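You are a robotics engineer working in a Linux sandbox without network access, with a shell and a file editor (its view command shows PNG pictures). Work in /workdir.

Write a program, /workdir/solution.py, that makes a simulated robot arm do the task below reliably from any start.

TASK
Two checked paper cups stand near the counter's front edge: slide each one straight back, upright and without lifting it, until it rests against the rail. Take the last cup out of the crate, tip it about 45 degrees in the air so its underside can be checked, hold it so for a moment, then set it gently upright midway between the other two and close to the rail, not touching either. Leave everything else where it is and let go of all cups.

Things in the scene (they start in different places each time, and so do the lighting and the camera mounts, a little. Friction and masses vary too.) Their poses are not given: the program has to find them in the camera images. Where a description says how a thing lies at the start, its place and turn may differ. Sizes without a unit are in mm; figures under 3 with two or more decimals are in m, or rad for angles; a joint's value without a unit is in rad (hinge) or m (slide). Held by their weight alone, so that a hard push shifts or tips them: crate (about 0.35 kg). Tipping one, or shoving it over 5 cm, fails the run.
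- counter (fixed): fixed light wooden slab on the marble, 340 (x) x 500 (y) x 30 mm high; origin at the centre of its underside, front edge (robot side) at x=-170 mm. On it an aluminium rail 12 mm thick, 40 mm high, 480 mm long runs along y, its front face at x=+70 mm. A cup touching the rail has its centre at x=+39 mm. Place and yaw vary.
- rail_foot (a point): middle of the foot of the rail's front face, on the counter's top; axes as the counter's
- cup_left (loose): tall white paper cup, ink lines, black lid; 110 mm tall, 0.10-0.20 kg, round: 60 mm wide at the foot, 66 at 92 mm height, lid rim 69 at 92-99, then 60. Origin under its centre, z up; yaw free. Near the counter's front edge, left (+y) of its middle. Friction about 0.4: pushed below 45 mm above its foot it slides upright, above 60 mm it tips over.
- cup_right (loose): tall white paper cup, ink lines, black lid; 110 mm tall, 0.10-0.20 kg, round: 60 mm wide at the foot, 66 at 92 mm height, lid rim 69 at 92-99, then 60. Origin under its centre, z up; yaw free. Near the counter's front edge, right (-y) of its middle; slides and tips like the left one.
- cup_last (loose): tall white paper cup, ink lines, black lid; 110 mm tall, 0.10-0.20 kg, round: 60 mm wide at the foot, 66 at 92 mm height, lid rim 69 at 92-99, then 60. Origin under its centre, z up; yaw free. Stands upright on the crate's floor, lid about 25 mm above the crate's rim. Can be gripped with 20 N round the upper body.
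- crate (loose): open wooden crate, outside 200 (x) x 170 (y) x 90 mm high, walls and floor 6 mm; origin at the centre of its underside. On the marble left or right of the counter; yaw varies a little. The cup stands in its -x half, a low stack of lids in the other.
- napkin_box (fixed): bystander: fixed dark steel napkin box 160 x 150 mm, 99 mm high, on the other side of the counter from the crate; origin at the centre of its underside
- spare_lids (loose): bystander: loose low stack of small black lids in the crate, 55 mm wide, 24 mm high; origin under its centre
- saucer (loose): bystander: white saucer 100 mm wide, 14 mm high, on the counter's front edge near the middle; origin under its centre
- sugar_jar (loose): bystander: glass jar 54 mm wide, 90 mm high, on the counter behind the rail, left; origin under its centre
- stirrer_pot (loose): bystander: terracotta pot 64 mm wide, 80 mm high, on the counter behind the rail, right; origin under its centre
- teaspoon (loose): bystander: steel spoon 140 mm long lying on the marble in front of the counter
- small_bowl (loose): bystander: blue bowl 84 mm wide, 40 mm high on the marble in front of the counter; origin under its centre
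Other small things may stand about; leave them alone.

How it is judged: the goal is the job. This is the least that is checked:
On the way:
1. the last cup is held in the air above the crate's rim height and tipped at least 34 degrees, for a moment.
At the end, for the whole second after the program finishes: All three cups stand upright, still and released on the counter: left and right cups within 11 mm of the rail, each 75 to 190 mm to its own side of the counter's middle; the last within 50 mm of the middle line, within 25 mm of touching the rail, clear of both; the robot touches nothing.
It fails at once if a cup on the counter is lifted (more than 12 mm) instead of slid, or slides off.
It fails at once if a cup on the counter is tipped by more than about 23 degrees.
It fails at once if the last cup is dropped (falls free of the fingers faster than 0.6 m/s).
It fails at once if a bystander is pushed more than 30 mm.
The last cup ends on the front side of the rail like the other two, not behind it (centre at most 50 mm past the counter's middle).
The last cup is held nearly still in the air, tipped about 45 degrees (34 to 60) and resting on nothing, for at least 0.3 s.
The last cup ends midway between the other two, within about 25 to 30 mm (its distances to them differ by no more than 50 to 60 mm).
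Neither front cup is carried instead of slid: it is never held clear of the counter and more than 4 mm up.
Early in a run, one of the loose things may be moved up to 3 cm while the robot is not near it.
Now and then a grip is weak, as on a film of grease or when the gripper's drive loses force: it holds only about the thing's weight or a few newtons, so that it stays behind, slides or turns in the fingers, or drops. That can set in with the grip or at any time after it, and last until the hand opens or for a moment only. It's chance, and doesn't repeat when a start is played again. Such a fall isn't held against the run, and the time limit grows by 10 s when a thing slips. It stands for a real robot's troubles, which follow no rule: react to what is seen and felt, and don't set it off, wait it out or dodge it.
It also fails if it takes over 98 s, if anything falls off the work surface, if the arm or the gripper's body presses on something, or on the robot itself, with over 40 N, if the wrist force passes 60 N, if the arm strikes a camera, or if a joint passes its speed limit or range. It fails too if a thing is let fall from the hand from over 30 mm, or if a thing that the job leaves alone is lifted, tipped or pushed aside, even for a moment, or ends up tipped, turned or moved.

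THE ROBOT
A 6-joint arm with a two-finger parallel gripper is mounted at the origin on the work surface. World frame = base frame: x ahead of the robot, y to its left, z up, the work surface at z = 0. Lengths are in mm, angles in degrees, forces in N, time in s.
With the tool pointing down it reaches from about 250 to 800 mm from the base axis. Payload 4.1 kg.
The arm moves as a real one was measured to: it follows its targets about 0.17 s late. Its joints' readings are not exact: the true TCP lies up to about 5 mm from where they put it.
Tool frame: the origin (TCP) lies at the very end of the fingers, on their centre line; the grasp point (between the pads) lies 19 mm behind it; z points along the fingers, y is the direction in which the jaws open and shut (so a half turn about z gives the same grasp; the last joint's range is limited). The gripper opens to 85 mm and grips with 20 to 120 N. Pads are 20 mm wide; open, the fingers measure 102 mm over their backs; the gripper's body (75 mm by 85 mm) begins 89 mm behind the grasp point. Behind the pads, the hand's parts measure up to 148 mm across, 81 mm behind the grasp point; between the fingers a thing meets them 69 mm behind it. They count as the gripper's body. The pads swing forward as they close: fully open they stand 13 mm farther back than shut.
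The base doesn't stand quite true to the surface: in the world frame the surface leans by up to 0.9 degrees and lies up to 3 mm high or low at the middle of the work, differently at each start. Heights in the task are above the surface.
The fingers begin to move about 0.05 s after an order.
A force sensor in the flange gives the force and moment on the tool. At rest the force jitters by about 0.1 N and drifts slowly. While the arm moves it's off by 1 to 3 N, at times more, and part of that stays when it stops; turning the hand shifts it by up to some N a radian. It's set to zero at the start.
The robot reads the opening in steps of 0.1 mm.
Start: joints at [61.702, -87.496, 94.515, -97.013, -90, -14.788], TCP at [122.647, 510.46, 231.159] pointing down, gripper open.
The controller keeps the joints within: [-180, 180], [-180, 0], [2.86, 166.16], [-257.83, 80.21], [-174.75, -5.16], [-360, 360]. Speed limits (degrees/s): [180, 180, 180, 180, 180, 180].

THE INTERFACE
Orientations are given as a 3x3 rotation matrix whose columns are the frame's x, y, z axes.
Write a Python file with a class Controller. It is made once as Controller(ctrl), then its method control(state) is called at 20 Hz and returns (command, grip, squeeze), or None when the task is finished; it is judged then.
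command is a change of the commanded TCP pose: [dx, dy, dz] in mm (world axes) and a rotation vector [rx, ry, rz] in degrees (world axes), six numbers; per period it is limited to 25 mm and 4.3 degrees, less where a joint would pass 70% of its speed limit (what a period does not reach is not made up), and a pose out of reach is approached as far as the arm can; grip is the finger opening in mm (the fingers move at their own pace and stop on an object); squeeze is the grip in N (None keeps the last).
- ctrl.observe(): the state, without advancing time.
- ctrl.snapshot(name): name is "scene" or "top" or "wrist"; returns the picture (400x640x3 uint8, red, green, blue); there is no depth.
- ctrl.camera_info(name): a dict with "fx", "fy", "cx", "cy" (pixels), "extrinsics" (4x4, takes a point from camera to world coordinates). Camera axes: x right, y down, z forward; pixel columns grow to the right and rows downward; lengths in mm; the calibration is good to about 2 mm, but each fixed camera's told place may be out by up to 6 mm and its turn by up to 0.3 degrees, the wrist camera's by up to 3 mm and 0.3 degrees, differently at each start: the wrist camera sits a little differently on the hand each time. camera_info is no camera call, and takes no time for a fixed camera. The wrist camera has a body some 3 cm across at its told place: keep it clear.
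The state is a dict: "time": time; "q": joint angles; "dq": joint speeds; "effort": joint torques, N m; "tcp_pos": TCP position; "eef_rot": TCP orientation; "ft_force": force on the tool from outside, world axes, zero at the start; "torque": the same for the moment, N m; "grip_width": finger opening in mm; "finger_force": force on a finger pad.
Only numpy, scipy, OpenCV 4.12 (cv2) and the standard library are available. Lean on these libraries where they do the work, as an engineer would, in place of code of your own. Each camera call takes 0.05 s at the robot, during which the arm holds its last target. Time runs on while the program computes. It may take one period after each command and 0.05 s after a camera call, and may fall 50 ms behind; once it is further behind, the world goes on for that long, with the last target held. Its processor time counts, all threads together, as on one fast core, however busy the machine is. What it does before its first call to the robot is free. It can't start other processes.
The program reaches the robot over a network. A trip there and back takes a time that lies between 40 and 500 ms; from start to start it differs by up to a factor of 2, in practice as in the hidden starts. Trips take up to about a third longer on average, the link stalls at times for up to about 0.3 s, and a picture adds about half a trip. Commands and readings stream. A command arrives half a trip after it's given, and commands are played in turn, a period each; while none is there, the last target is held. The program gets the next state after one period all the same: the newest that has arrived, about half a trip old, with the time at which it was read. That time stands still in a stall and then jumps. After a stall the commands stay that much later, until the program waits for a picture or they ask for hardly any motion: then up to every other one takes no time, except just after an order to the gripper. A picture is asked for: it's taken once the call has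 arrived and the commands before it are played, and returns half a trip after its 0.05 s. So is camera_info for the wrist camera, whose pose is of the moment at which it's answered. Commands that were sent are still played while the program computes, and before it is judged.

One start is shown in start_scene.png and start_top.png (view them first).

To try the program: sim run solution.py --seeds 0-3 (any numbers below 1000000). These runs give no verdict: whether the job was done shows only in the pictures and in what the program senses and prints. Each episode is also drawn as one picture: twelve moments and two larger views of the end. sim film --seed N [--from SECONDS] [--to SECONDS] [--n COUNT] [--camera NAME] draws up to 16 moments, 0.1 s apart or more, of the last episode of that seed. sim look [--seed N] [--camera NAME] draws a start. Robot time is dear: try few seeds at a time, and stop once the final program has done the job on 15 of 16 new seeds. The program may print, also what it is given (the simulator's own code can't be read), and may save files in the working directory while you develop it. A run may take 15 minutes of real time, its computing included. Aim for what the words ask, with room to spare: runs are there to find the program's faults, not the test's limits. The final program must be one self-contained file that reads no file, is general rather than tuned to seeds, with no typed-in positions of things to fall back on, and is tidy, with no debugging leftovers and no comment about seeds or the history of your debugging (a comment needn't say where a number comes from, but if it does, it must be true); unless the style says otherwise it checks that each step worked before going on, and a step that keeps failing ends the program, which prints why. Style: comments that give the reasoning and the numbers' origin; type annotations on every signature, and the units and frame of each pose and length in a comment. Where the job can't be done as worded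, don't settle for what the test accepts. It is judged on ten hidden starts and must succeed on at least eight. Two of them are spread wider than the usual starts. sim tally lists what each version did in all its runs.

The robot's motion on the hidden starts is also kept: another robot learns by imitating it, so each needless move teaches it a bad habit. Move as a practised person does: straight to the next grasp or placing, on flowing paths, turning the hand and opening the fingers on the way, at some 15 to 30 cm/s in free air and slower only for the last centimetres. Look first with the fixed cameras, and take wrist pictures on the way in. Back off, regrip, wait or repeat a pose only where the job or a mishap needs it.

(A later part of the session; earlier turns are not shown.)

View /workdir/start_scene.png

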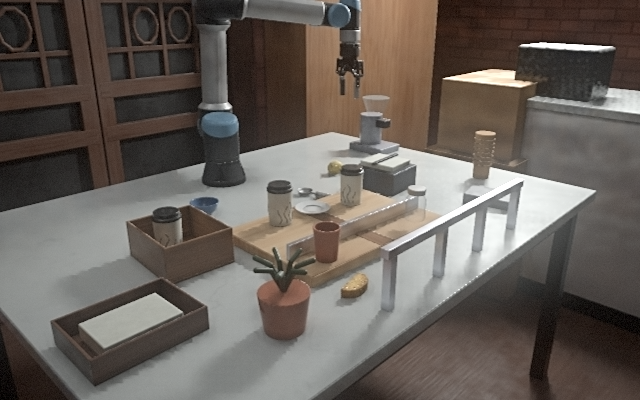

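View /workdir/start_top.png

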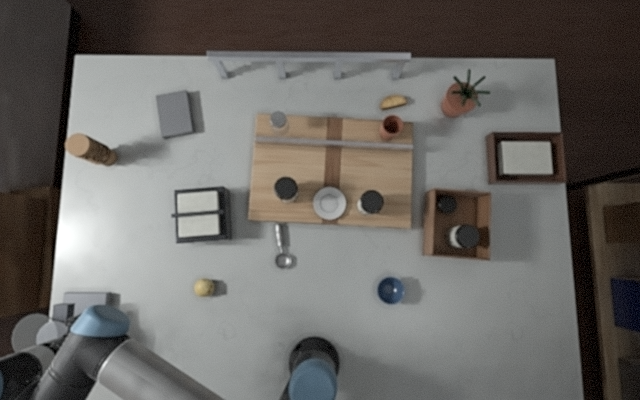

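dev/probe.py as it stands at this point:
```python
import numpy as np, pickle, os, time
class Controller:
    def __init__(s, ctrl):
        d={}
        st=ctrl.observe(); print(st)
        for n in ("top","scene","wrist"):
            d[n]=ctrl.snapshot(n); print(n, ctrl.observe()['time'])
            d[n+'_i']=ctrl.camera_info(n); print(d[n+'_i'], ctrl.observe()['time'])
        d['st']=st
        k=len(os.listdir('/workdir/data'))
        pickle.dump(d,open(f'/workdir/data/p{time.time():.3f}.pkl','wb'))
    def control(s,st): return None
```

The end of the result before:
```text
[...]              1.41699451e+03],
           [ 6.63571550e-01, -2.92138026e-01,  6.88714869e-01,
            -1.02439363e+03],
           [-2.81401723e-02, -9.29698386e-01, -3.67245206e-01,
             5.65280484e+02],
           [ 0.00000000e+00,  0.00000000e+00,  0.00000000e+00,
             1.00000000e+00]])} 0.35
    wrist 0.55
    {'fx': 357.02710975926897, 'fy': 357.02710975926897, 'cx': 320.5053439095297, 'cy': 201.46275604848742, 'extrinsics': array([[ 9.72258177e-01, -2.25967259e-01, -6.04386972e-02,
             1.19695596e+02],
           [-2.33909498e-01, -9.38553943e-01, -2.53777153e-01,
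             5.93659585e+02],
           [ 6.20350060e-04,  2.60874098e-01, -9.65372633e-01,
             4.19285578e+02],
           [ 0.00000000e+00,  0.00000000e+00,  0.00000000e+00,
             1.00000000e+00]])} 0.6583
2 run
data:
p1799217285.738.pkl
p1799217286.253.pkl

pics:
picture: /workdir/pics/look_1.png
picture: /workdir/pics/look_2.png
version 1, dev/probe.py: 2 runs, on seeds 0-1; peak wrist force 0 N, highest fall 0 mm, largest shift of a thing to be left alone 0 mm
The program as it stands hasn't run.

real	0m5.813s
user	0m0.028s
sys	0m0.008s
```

```bash
cd /workdir; sed -i 's/; print(.*$//' dev/probe.py; sim run dev/probe.py --seeds 2-11 | grep seed; cat > dev/mont.py <<'E'
import pickle,glob,cv2,numpy as np
fs=sorted(glob.glob('data/p*.pkl'))
D=[pickle.load(open(f,'rb')) for f in fs]
for n in ('top','scene'):
    ims=[d[n][...,::-1] for d in D]
    cv2.imwrite(f'pics/m_{n}.png',np.vstack([np.hstack(ims[i:i+3]) for i in range(0,12,3)]))
E
python3 dev/mont.py
```

View /workdir/pics/m_top.png

View /workdir/pics/m_scene.png

View /workdir/pics/look_2.png

```text
seed 2: ran (1.87 s)
seed 3: ran (2.01 s)
seed 4: ran (1.84 s)
seed 5: ran (1.96 s)
seed 6: ran (2.08 s)
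seed 7: ran (1.9 s)
seed 8: ran (2.12 s)
seed 9: ran (1.85 s)
seed 10: ran (1.87 s)
seed 11: ran (2.09 s)
```

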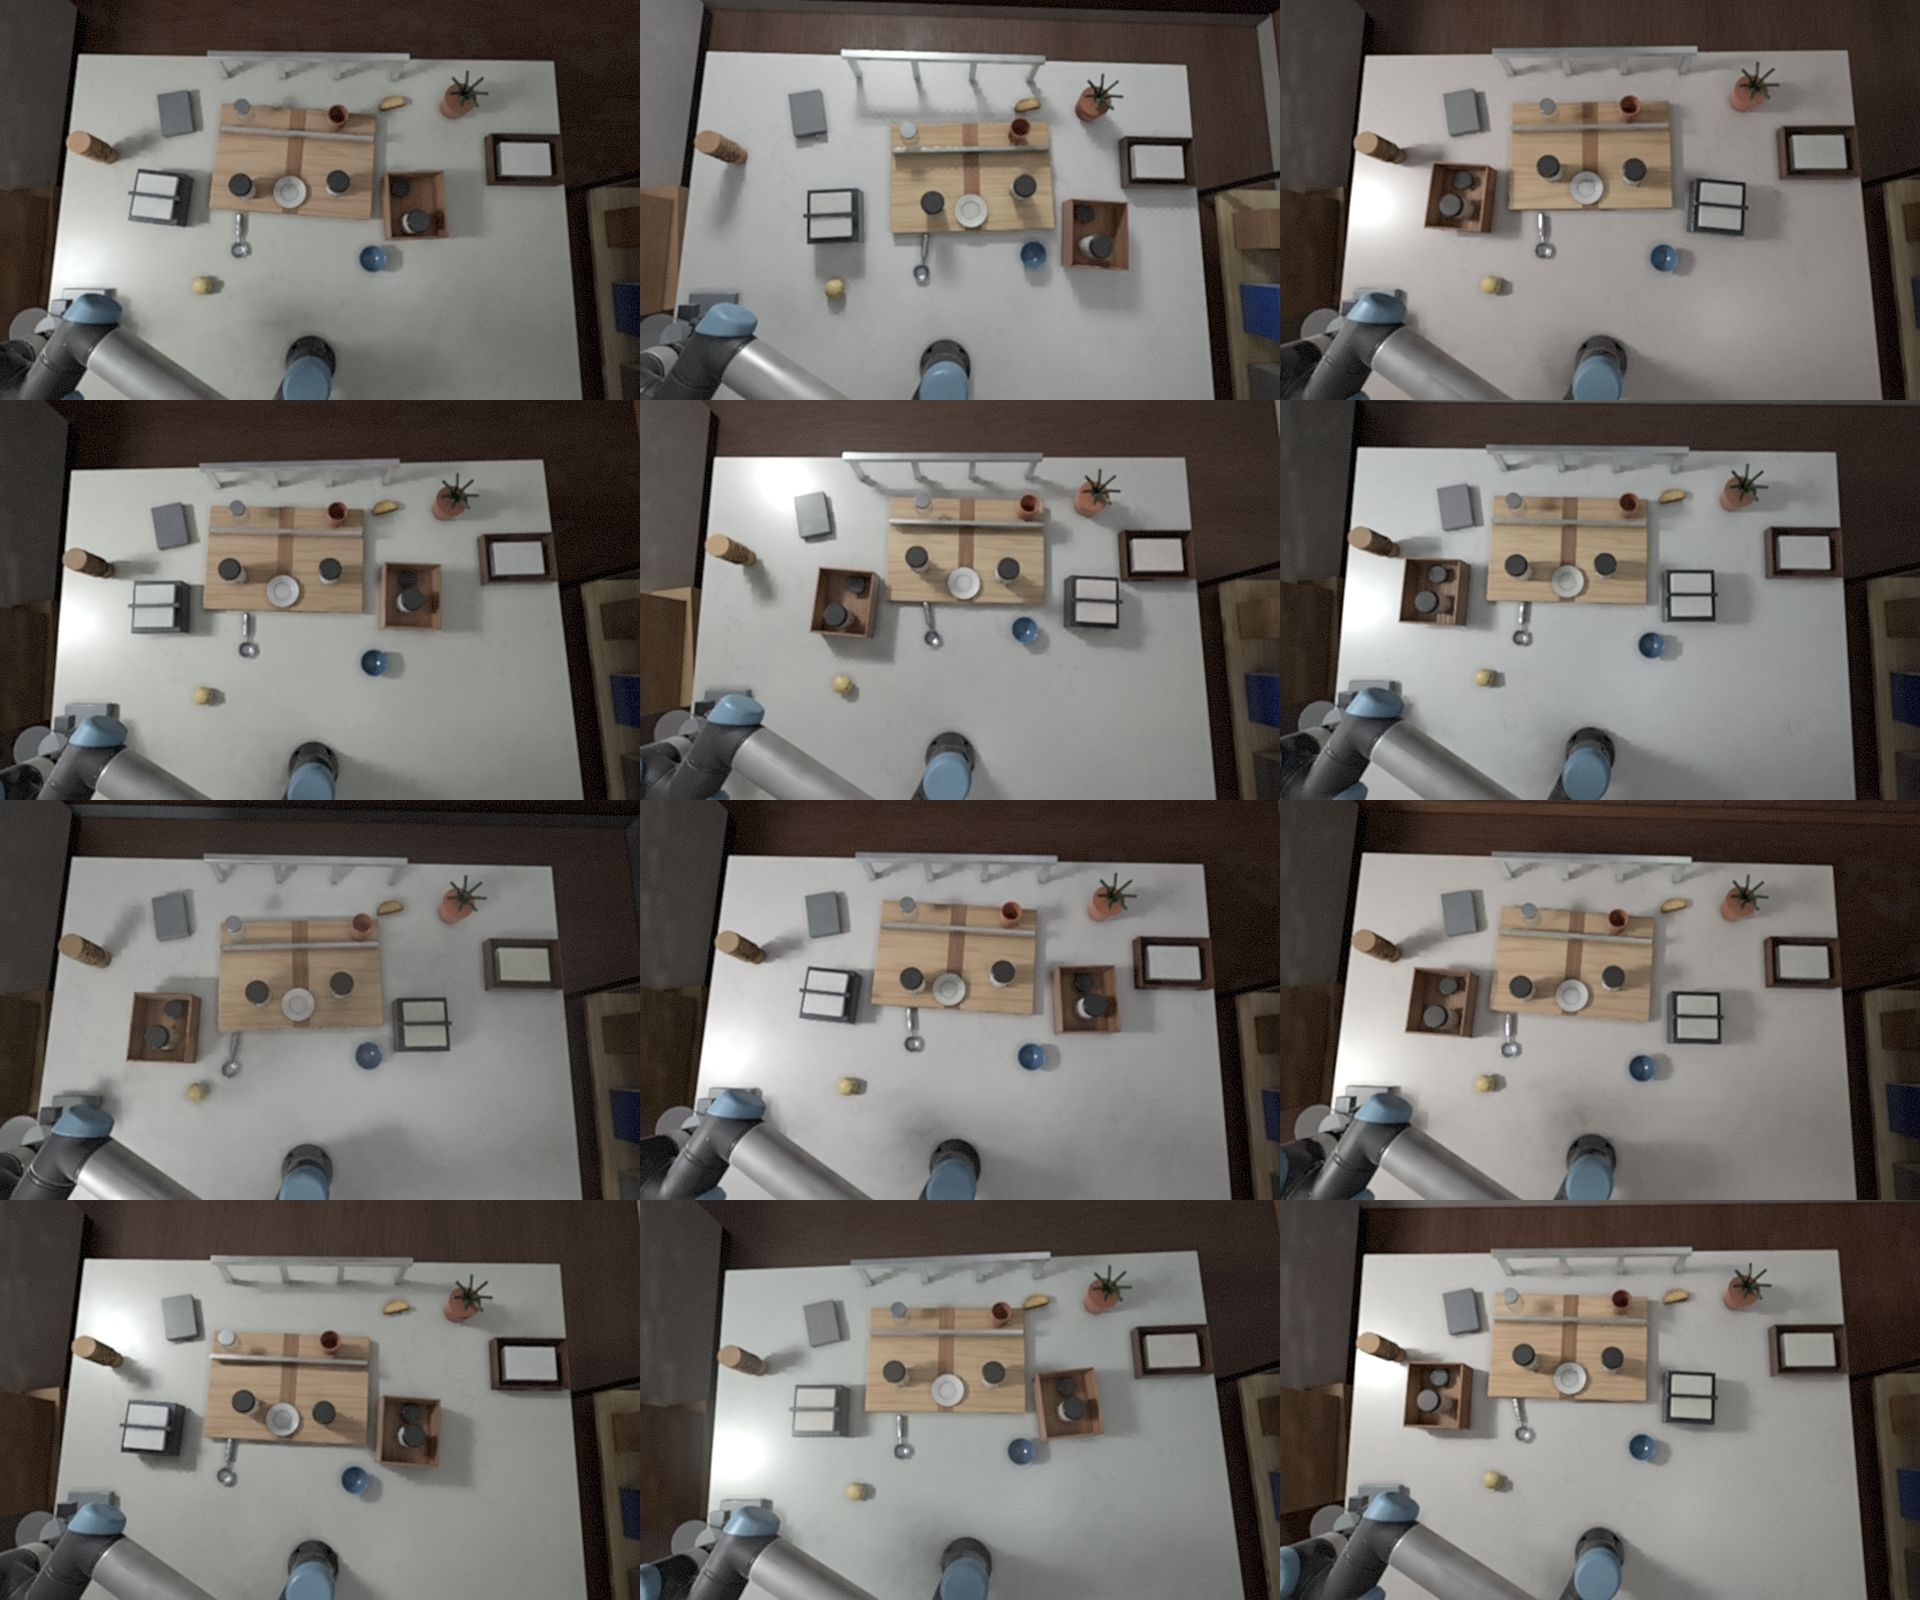

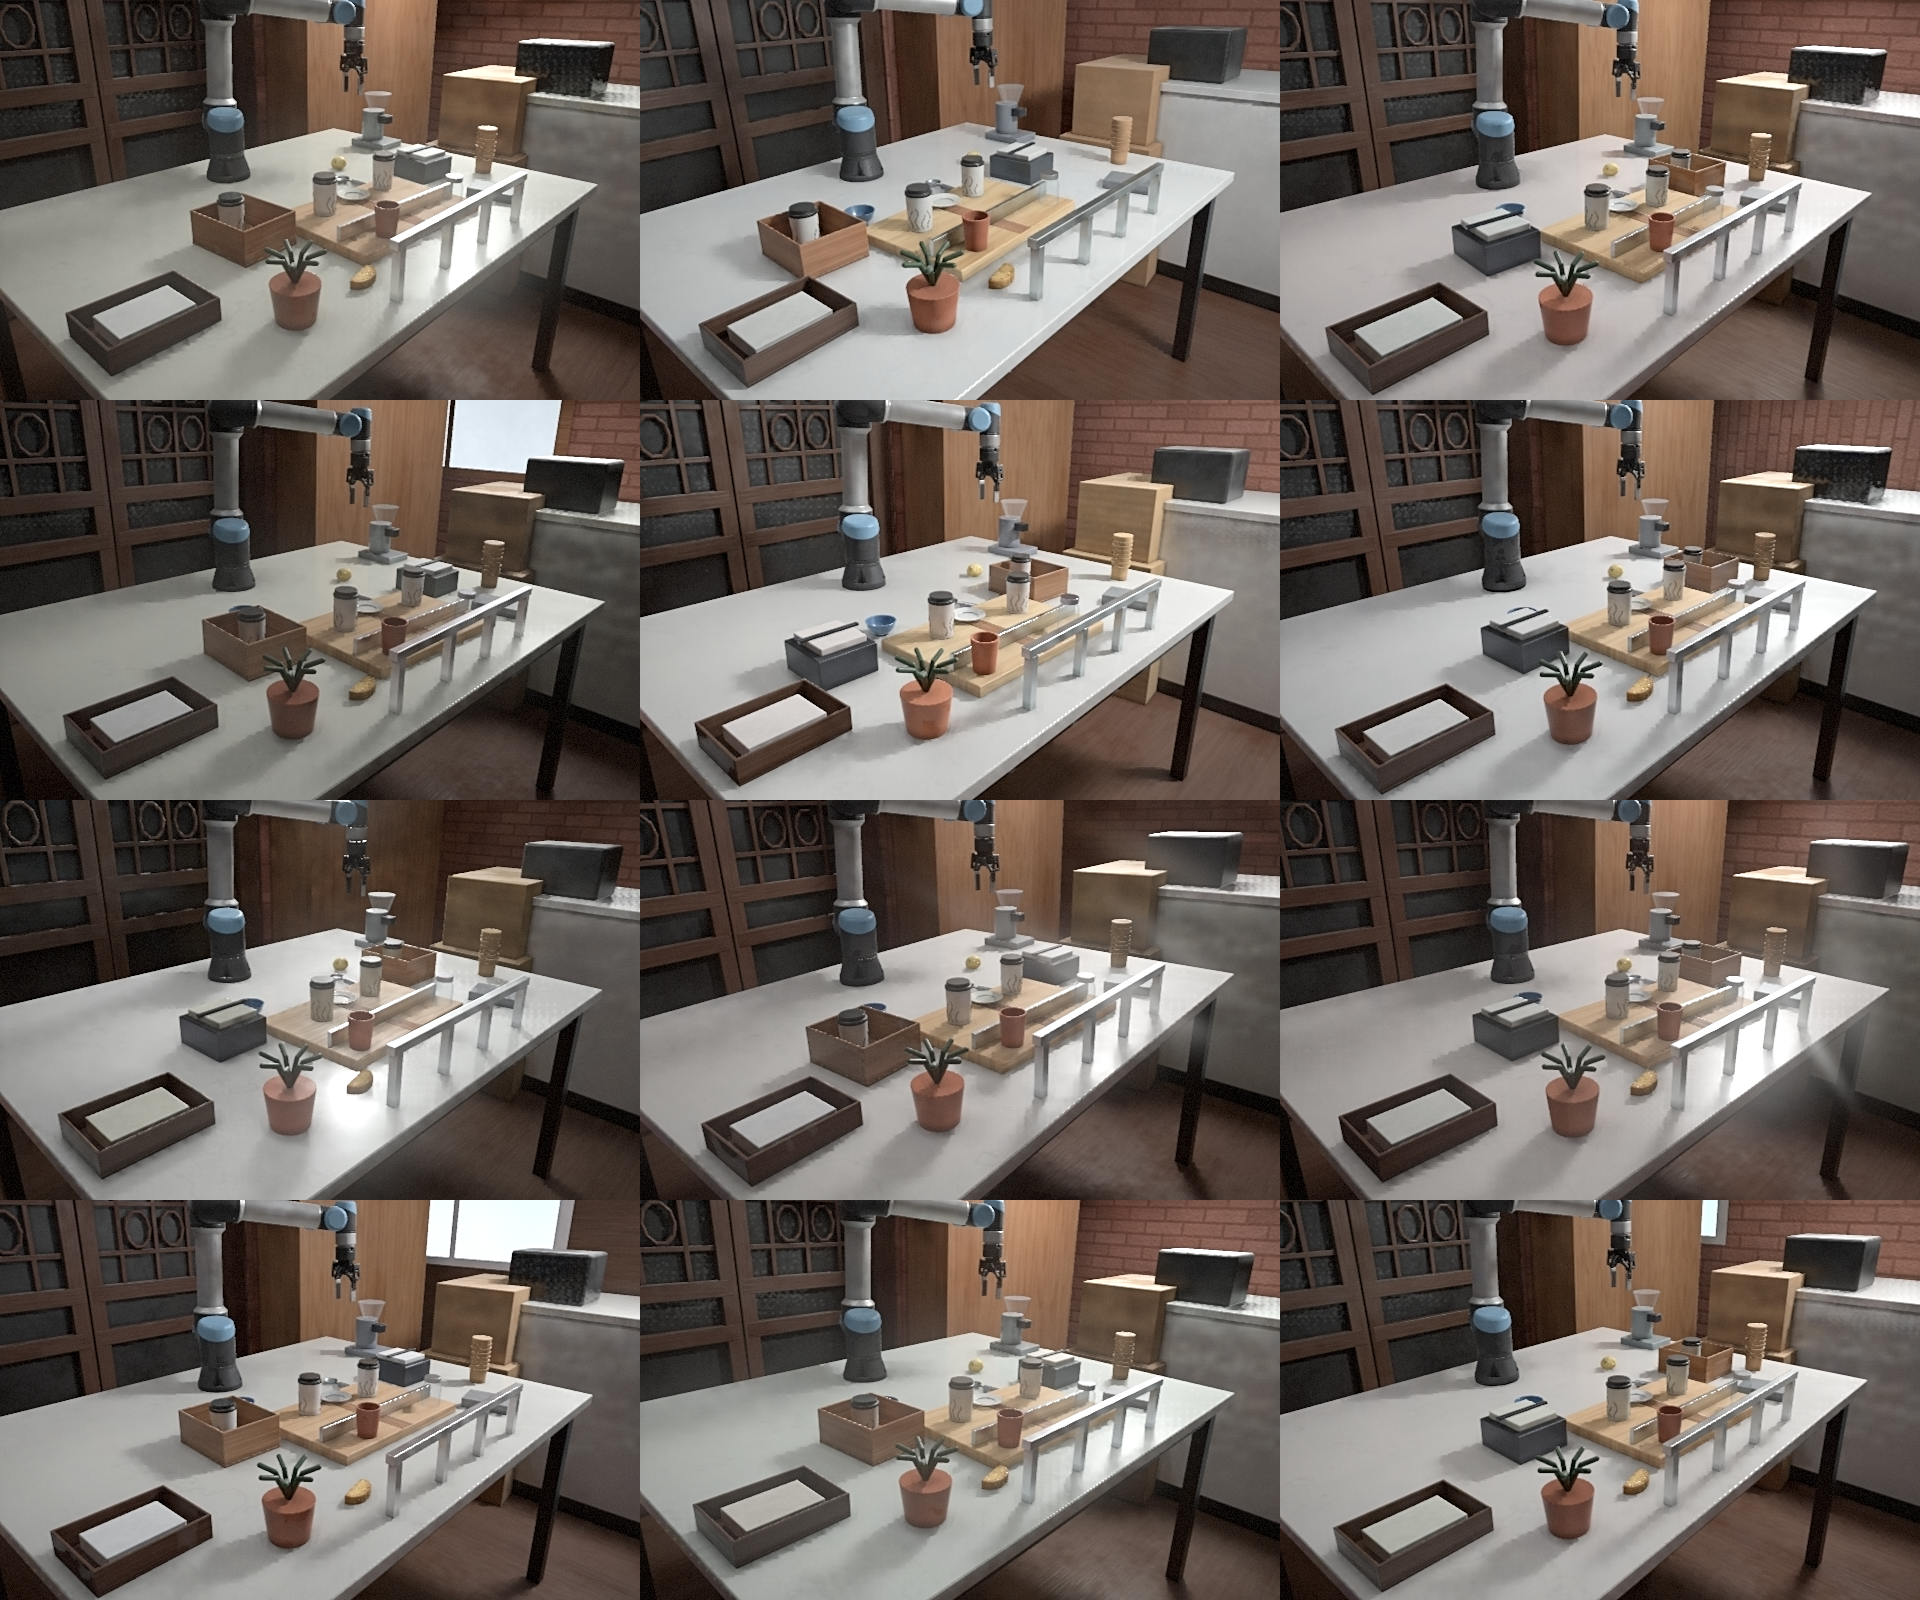

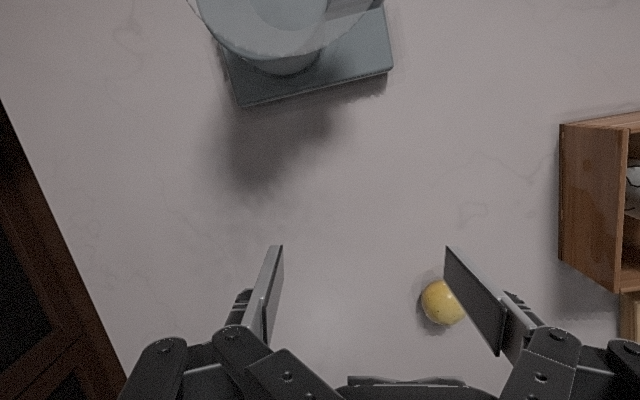

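```bash
cd /workdir; cat > dev/rect.py <<'E'
import pickle,glob,cv2,numpy as np
fs=sorted(glob.glob('data/p*.pkl'))
D=[pickle.load(open(f,'rb')) for f in fs]
def rect(im,i,z,s=1.):
    X,Y=np.meshgrid(np.arange(850,300,-s),np.arange(550,-550,-s),indexing='ij')
    P=np.stack([X,Y,0*X+z],-1);E=i['extrinsics'];C=(P-E[:3,3])@E[:3,:3]
    return cv2.remap(im,(C[...,0]/C[...,2]*i['fx']+i['cx']).astype('f4'),(C[...,1]/C[...,2]*i['fy']+i['cy']).astype('f4'),cv2.INTER_CUBIC)
ims=[rect(d['top'],d['top_i'],90,1.1)[...,::-1] for d in D]
cv2.imwrite('pics/r0.png',np.vstack([np.hstack(ims[i:i+2]) for i in range(0,6,2)]))
cv2.imwrite('pics/r1.png',np.vstack([np.hstack(ims[i:i+2]) for i in range(6,12,2)]))
for d in D:
    s=d['st'];T=np.eye(4);T[:3,:3]=s['eef_rot'];T[:3,3]=s['tcp_pos']
    print(np.round((np.linalg.inv(T)@d['wrist_i']['extrinsics'])[:3].ravel(),3))
E
python3 dev/rect.py
```

View /workdir/pics/r0.png

View /workdir/pics/r1.png

```text
[-0.00000e+00 -9.65000e-01 -2.61000e-01  8.01900e+01  1.00000e+00
 -0.00000e+00  1.00000e-03 -2.23140e+01 -1.00000e-03 -2.61000e-01
  9.65000e-01 -1.88138e+02]
[-0.00000e+00 -9.65000e-01 -2.61000e-01  8.01900e+01  1.00000e+00
 -0.00000e+00  1.00000e-03 -2.23090e+01 -1.00000e-03 -2.61000e-01
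  9.65000e-01 -1.88139e+02]
[-0.00000e+00 -9.65000e-01 -2.61000e-01  8.01890e+01  1.00000e+00
 -0.00000e+00  1.00000e-03 -2.23160e+01 -1.00000e-03 -2.61000e-01
  9.65000e-01 -1.88136e+02]
[-0.00000e+00 -9.65000e-01 -2.61000e-01  8.01900e+01  1.00000e+00
 -0.00000e+00  1.00000e-03 -2.23060e+01 -1.00000e-03 -2.61000e-01
  9.65000e-01 -1.88139e+02]
[-0.00000e+00 -9.65000e-01 -2.61000e-01  8.01910e+01  1.00000e+00
 -0.00000e+00  1.00000e-03 -2.23140e+01 -1.00000e-03 -2.61000e-01
  9.65000e-01 -1.88127e+02]
[-0.00000e+00 -9.65000e-01 -2.61000e-01  8.01900e+01  1.00000e+00
 -0.00000e+00  1.00000e-03 -2.23090e+01 -1.00000e-03 -2.61000e-01
  9.65000e-01 -1.88138e+02]
[-0.00000e+00 -9.65000e-01 -2.61000e-01  8.01930e+01  1.00000e+00
 -0.00000e+00  1.00000e-03 -2.23170e+01 -1.00000e-03 -2.61000e-01
  9.65000e-01 -1.88132e+02]
[-0.00000e+00 -9.65000e-01 -2.61000e-01  8.01900e+01  1.00000e+00
 -0.00000e+00  1.00000e-03 -2.23130e+01 -1.00000e-03 -2.61000e-01
  9.65000e-01 -1.88139e+02]
[-0.00000e+00 -9.65000e-01 -2.61000e-01  8.01880e+01  1.00000e+00
 -0.00000e+00  1.00000e-03 -2.23150e+01 -1.00000e-03 -2.61000e-01
  9.65000e-01 -1.88131e+02]
[-0.00000e+00 -9.65000e-01 -2.61000e-01  8.01930e+01  1.00000e+00
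 -0.00000e+00  1.00000e-03 -2.23120e+01 -1.00000e-03 -2.61000e-01
  9.65000e-01 -1.88127e+02]
[-0.00000e+00 -9.65000e-01 -2.61000e-01  8.01900e+01  1.00000e+00
 -0.00000e+00  1.00000e-03 -2.23070e+01 -1.00000e-03 -2.61000e-01
  9.65000e-01 -1.88136e+02]
[-0.00000e+00 -9.65000e-01 -2.61000e-01  8.01870e+01  1.00000e+00
 -0.00000e+00  1.00000e-03 -2.23140e+01 -1.00000e-03 -2.61000e-01
  9.65000e-01 -1.88129e+02]
```

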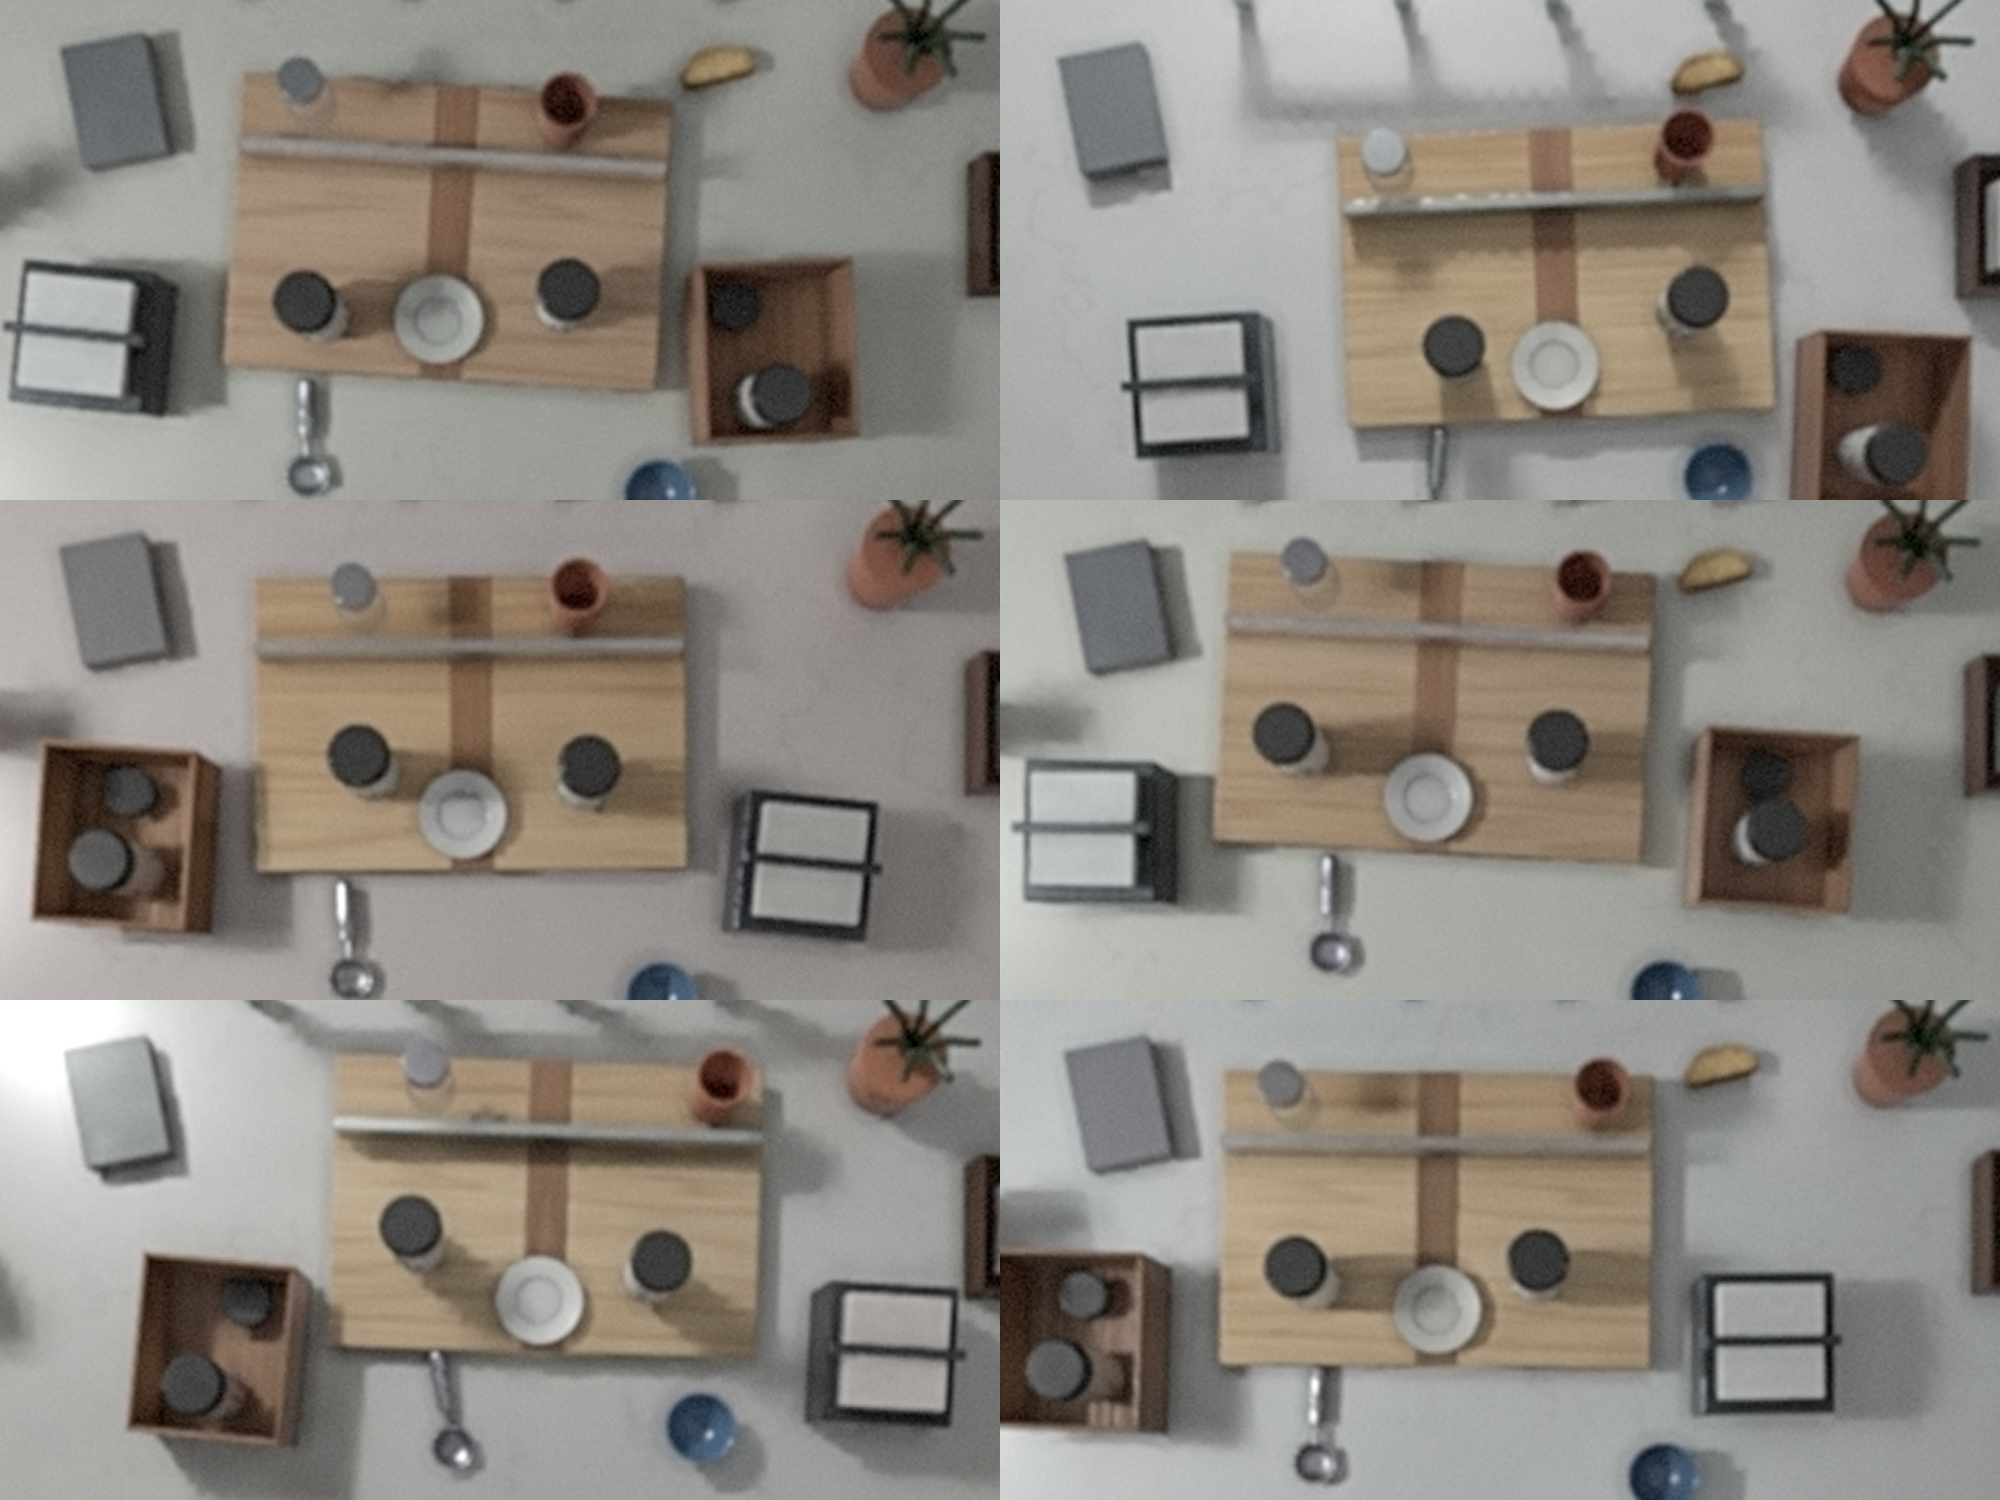

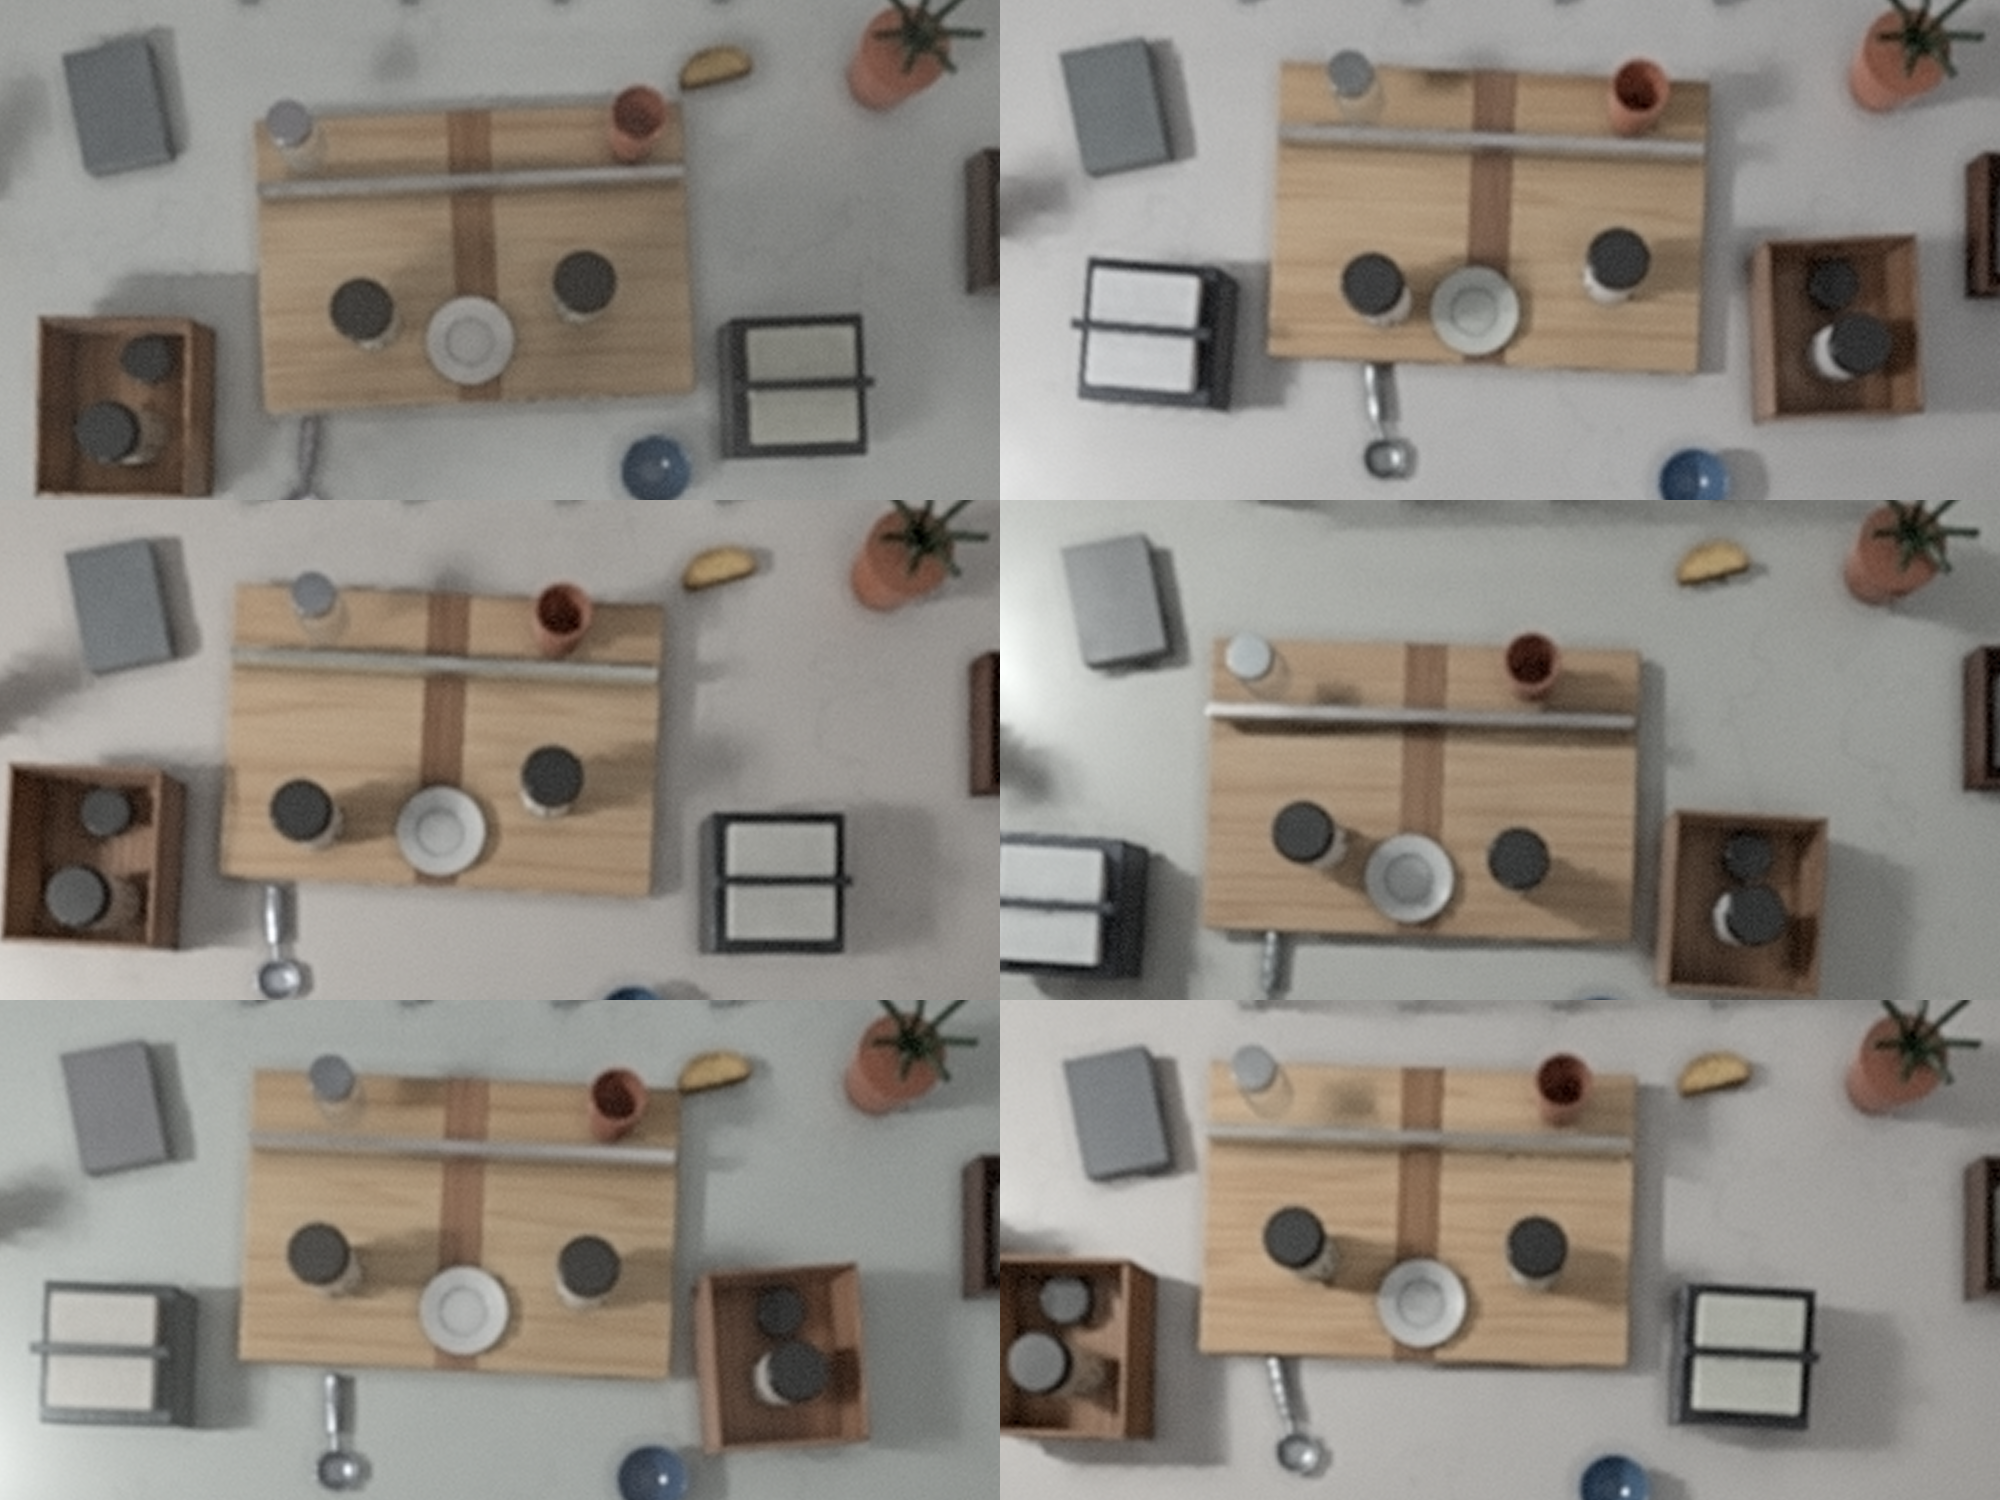

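```bash
cd /workdir; cat > dev/p1.py <<'E'
from __future__ import annotations
from dataclasses import dataclass
from typing import Any, Callable, Generator, Optional, Sequence
import cv2
import numpy as np
from scipy.optimize import least_squares
from scipy.spatial.transform import Rotation
from scipy.ndimage import gaussian_filter1d
cv2.setNumThreads(1)
Array = np.ndarray
COUNTER=(340.,500.,30.); CRATE=(200.,170.,90.)

def turn(yaw):
    c,s=np.cos(np.radians(yaw)),np.sin(np.radians(yaw))
    return np.array([[c,-s,0],[s,c,0],[0,0,1.]])

class View:
    def __init__(self,image,info,pose):
        self.rgb=image.astype(np.float32)
        self.focal=np.array([info['fx'],info['fy']]); self.centre=np.array([info['cx'],info['cy']])
        self.pose=pose
    def project(self,p):
        c=(p-self.pose[:3,3])@self.pose[:3,:3]
        return c[...,:2]/np.maximum(c[...,2:],1.)*self.focal+self.centre
    def plan(self,channel,origin,yaw,half,step):
        x,y=(np.arange(-round(h/step),round(h/step)+1)*step for h in half)
        g=np.stack(np.meshgrid(x,y,[0.],indexing='ij'),-1)[:,:,0]@turn(yaw).T+origin
        return cv2.remap(channel,self.project(g).astype(np.float32),None,cv2.INTER_LINEAR),g

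def woodness(v):
    r,g,b=np.moveaxis(cv2.GaussianBlur(v.rgb,(0,0),.8),-1,0)
    w=(r-b)/(r+b+10)
    return np.clip((w-.06)/.08,0,1).astype(np.float32)

def find_box(v,wood,size,centre,half,yaws):
    step=5.;best=(-9,)
    n=[int(round(s/step/2))*2+1 for s in size[:2]];m=4
    for yaw in yaws:
        im,g=v.plan(wood,np.r_[centre,size[2]],yaw,half,step)
        inner=cv2.boxFilter(im,-1,(n[1],n[0]),normalize=False,borderType=cv2.BORDER_CONSTANT)
        outer=cv2.boxFilter(im,-1,(n[1]+2*m,n[0]+2*m),normalize=False,borderType=cv2.BORDER_CONSTANT)
        s=(2*inner-outer)/(n[0]*n[1])
        k=np.unravel_index(s.argmax(),s.shape)
        if s[k]>best[0]: best=(s[k],np.r_[g[k][:2],yaw])
    return best
E
cat > dev/t1.py <<'E'
import pickle,glob,sys,time;sys.path.insert(0,'dev')
from p1 import *
D=[pickle.load(open(f,'rb')) for f in sorted(glob.glob('data/p*.pkl'))]
out=[]
for d in D:
    v=View(d['top'],d['top_i'],d['top_i']['extrinsics']);w=woodness(v)
    t=time.time();s,c=find_box(v,w,COUNTER,(550,0),(320,420),np.arange(-16,17,2));print(s,c,time.time()-t)
    r,g,b=np.moveaxis(cv2.GaussianBlur(v.rgb,(0,0),.8),-1,0)
    out.append(np.hstack([w[80:300,100:540]*255,np.clip(((r-b)/(r+b+10)*600+60)[80:300,100:540],0,255)]))
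cv2.imwrite('pics/w.png',np.vstack([np.hstack(out[i:i+2]) for i in range(0,12,2)]))
E
python3 dev/t1.py
```

View /workdir/pics/w.png

```text
0.79105794 [609.40019356  61.00505721  -4.        ] 0.03179335594177246
0.77552366 [562.26237556 -64.61140879   2.        ] 0.031023502349853516
0.8187485 [620.  35.   0.] 0.030281543731689453
0.776866 [637.74018003  76.98480894  -2.        ] 0.030399084091186523
0.7444393 [638.2001996  -53.11049605  -2.        ] 0.028392791748046875
0.78108567 [625.  75.   0.] 0.029872894287109375
0.7745167 [582.82204755  32.36839809   4.        ] 0.030515432357788086
0.79216737 [625.65230196  17.37035429  -2.        ] 0.030570507049560547
0.80342996 [602.41250612  68.21238306  -2.        ] 0.02923297882080078
0.78345156 [538.1500923   90.46866688  -2.        ] 0.02870965003967285
0.79122645 [616.70537859  47.70107407  -2.        ] 0.027788400650024414
0.8187785 [628.4442617   97.32162045  -2.        ] 0.029718399047851562
[ WARN:0@1.049] global loadsave.cpp:1063 imwrite_ Unsupported depth image for selected encoder is fallbacked to CV_8U.
```

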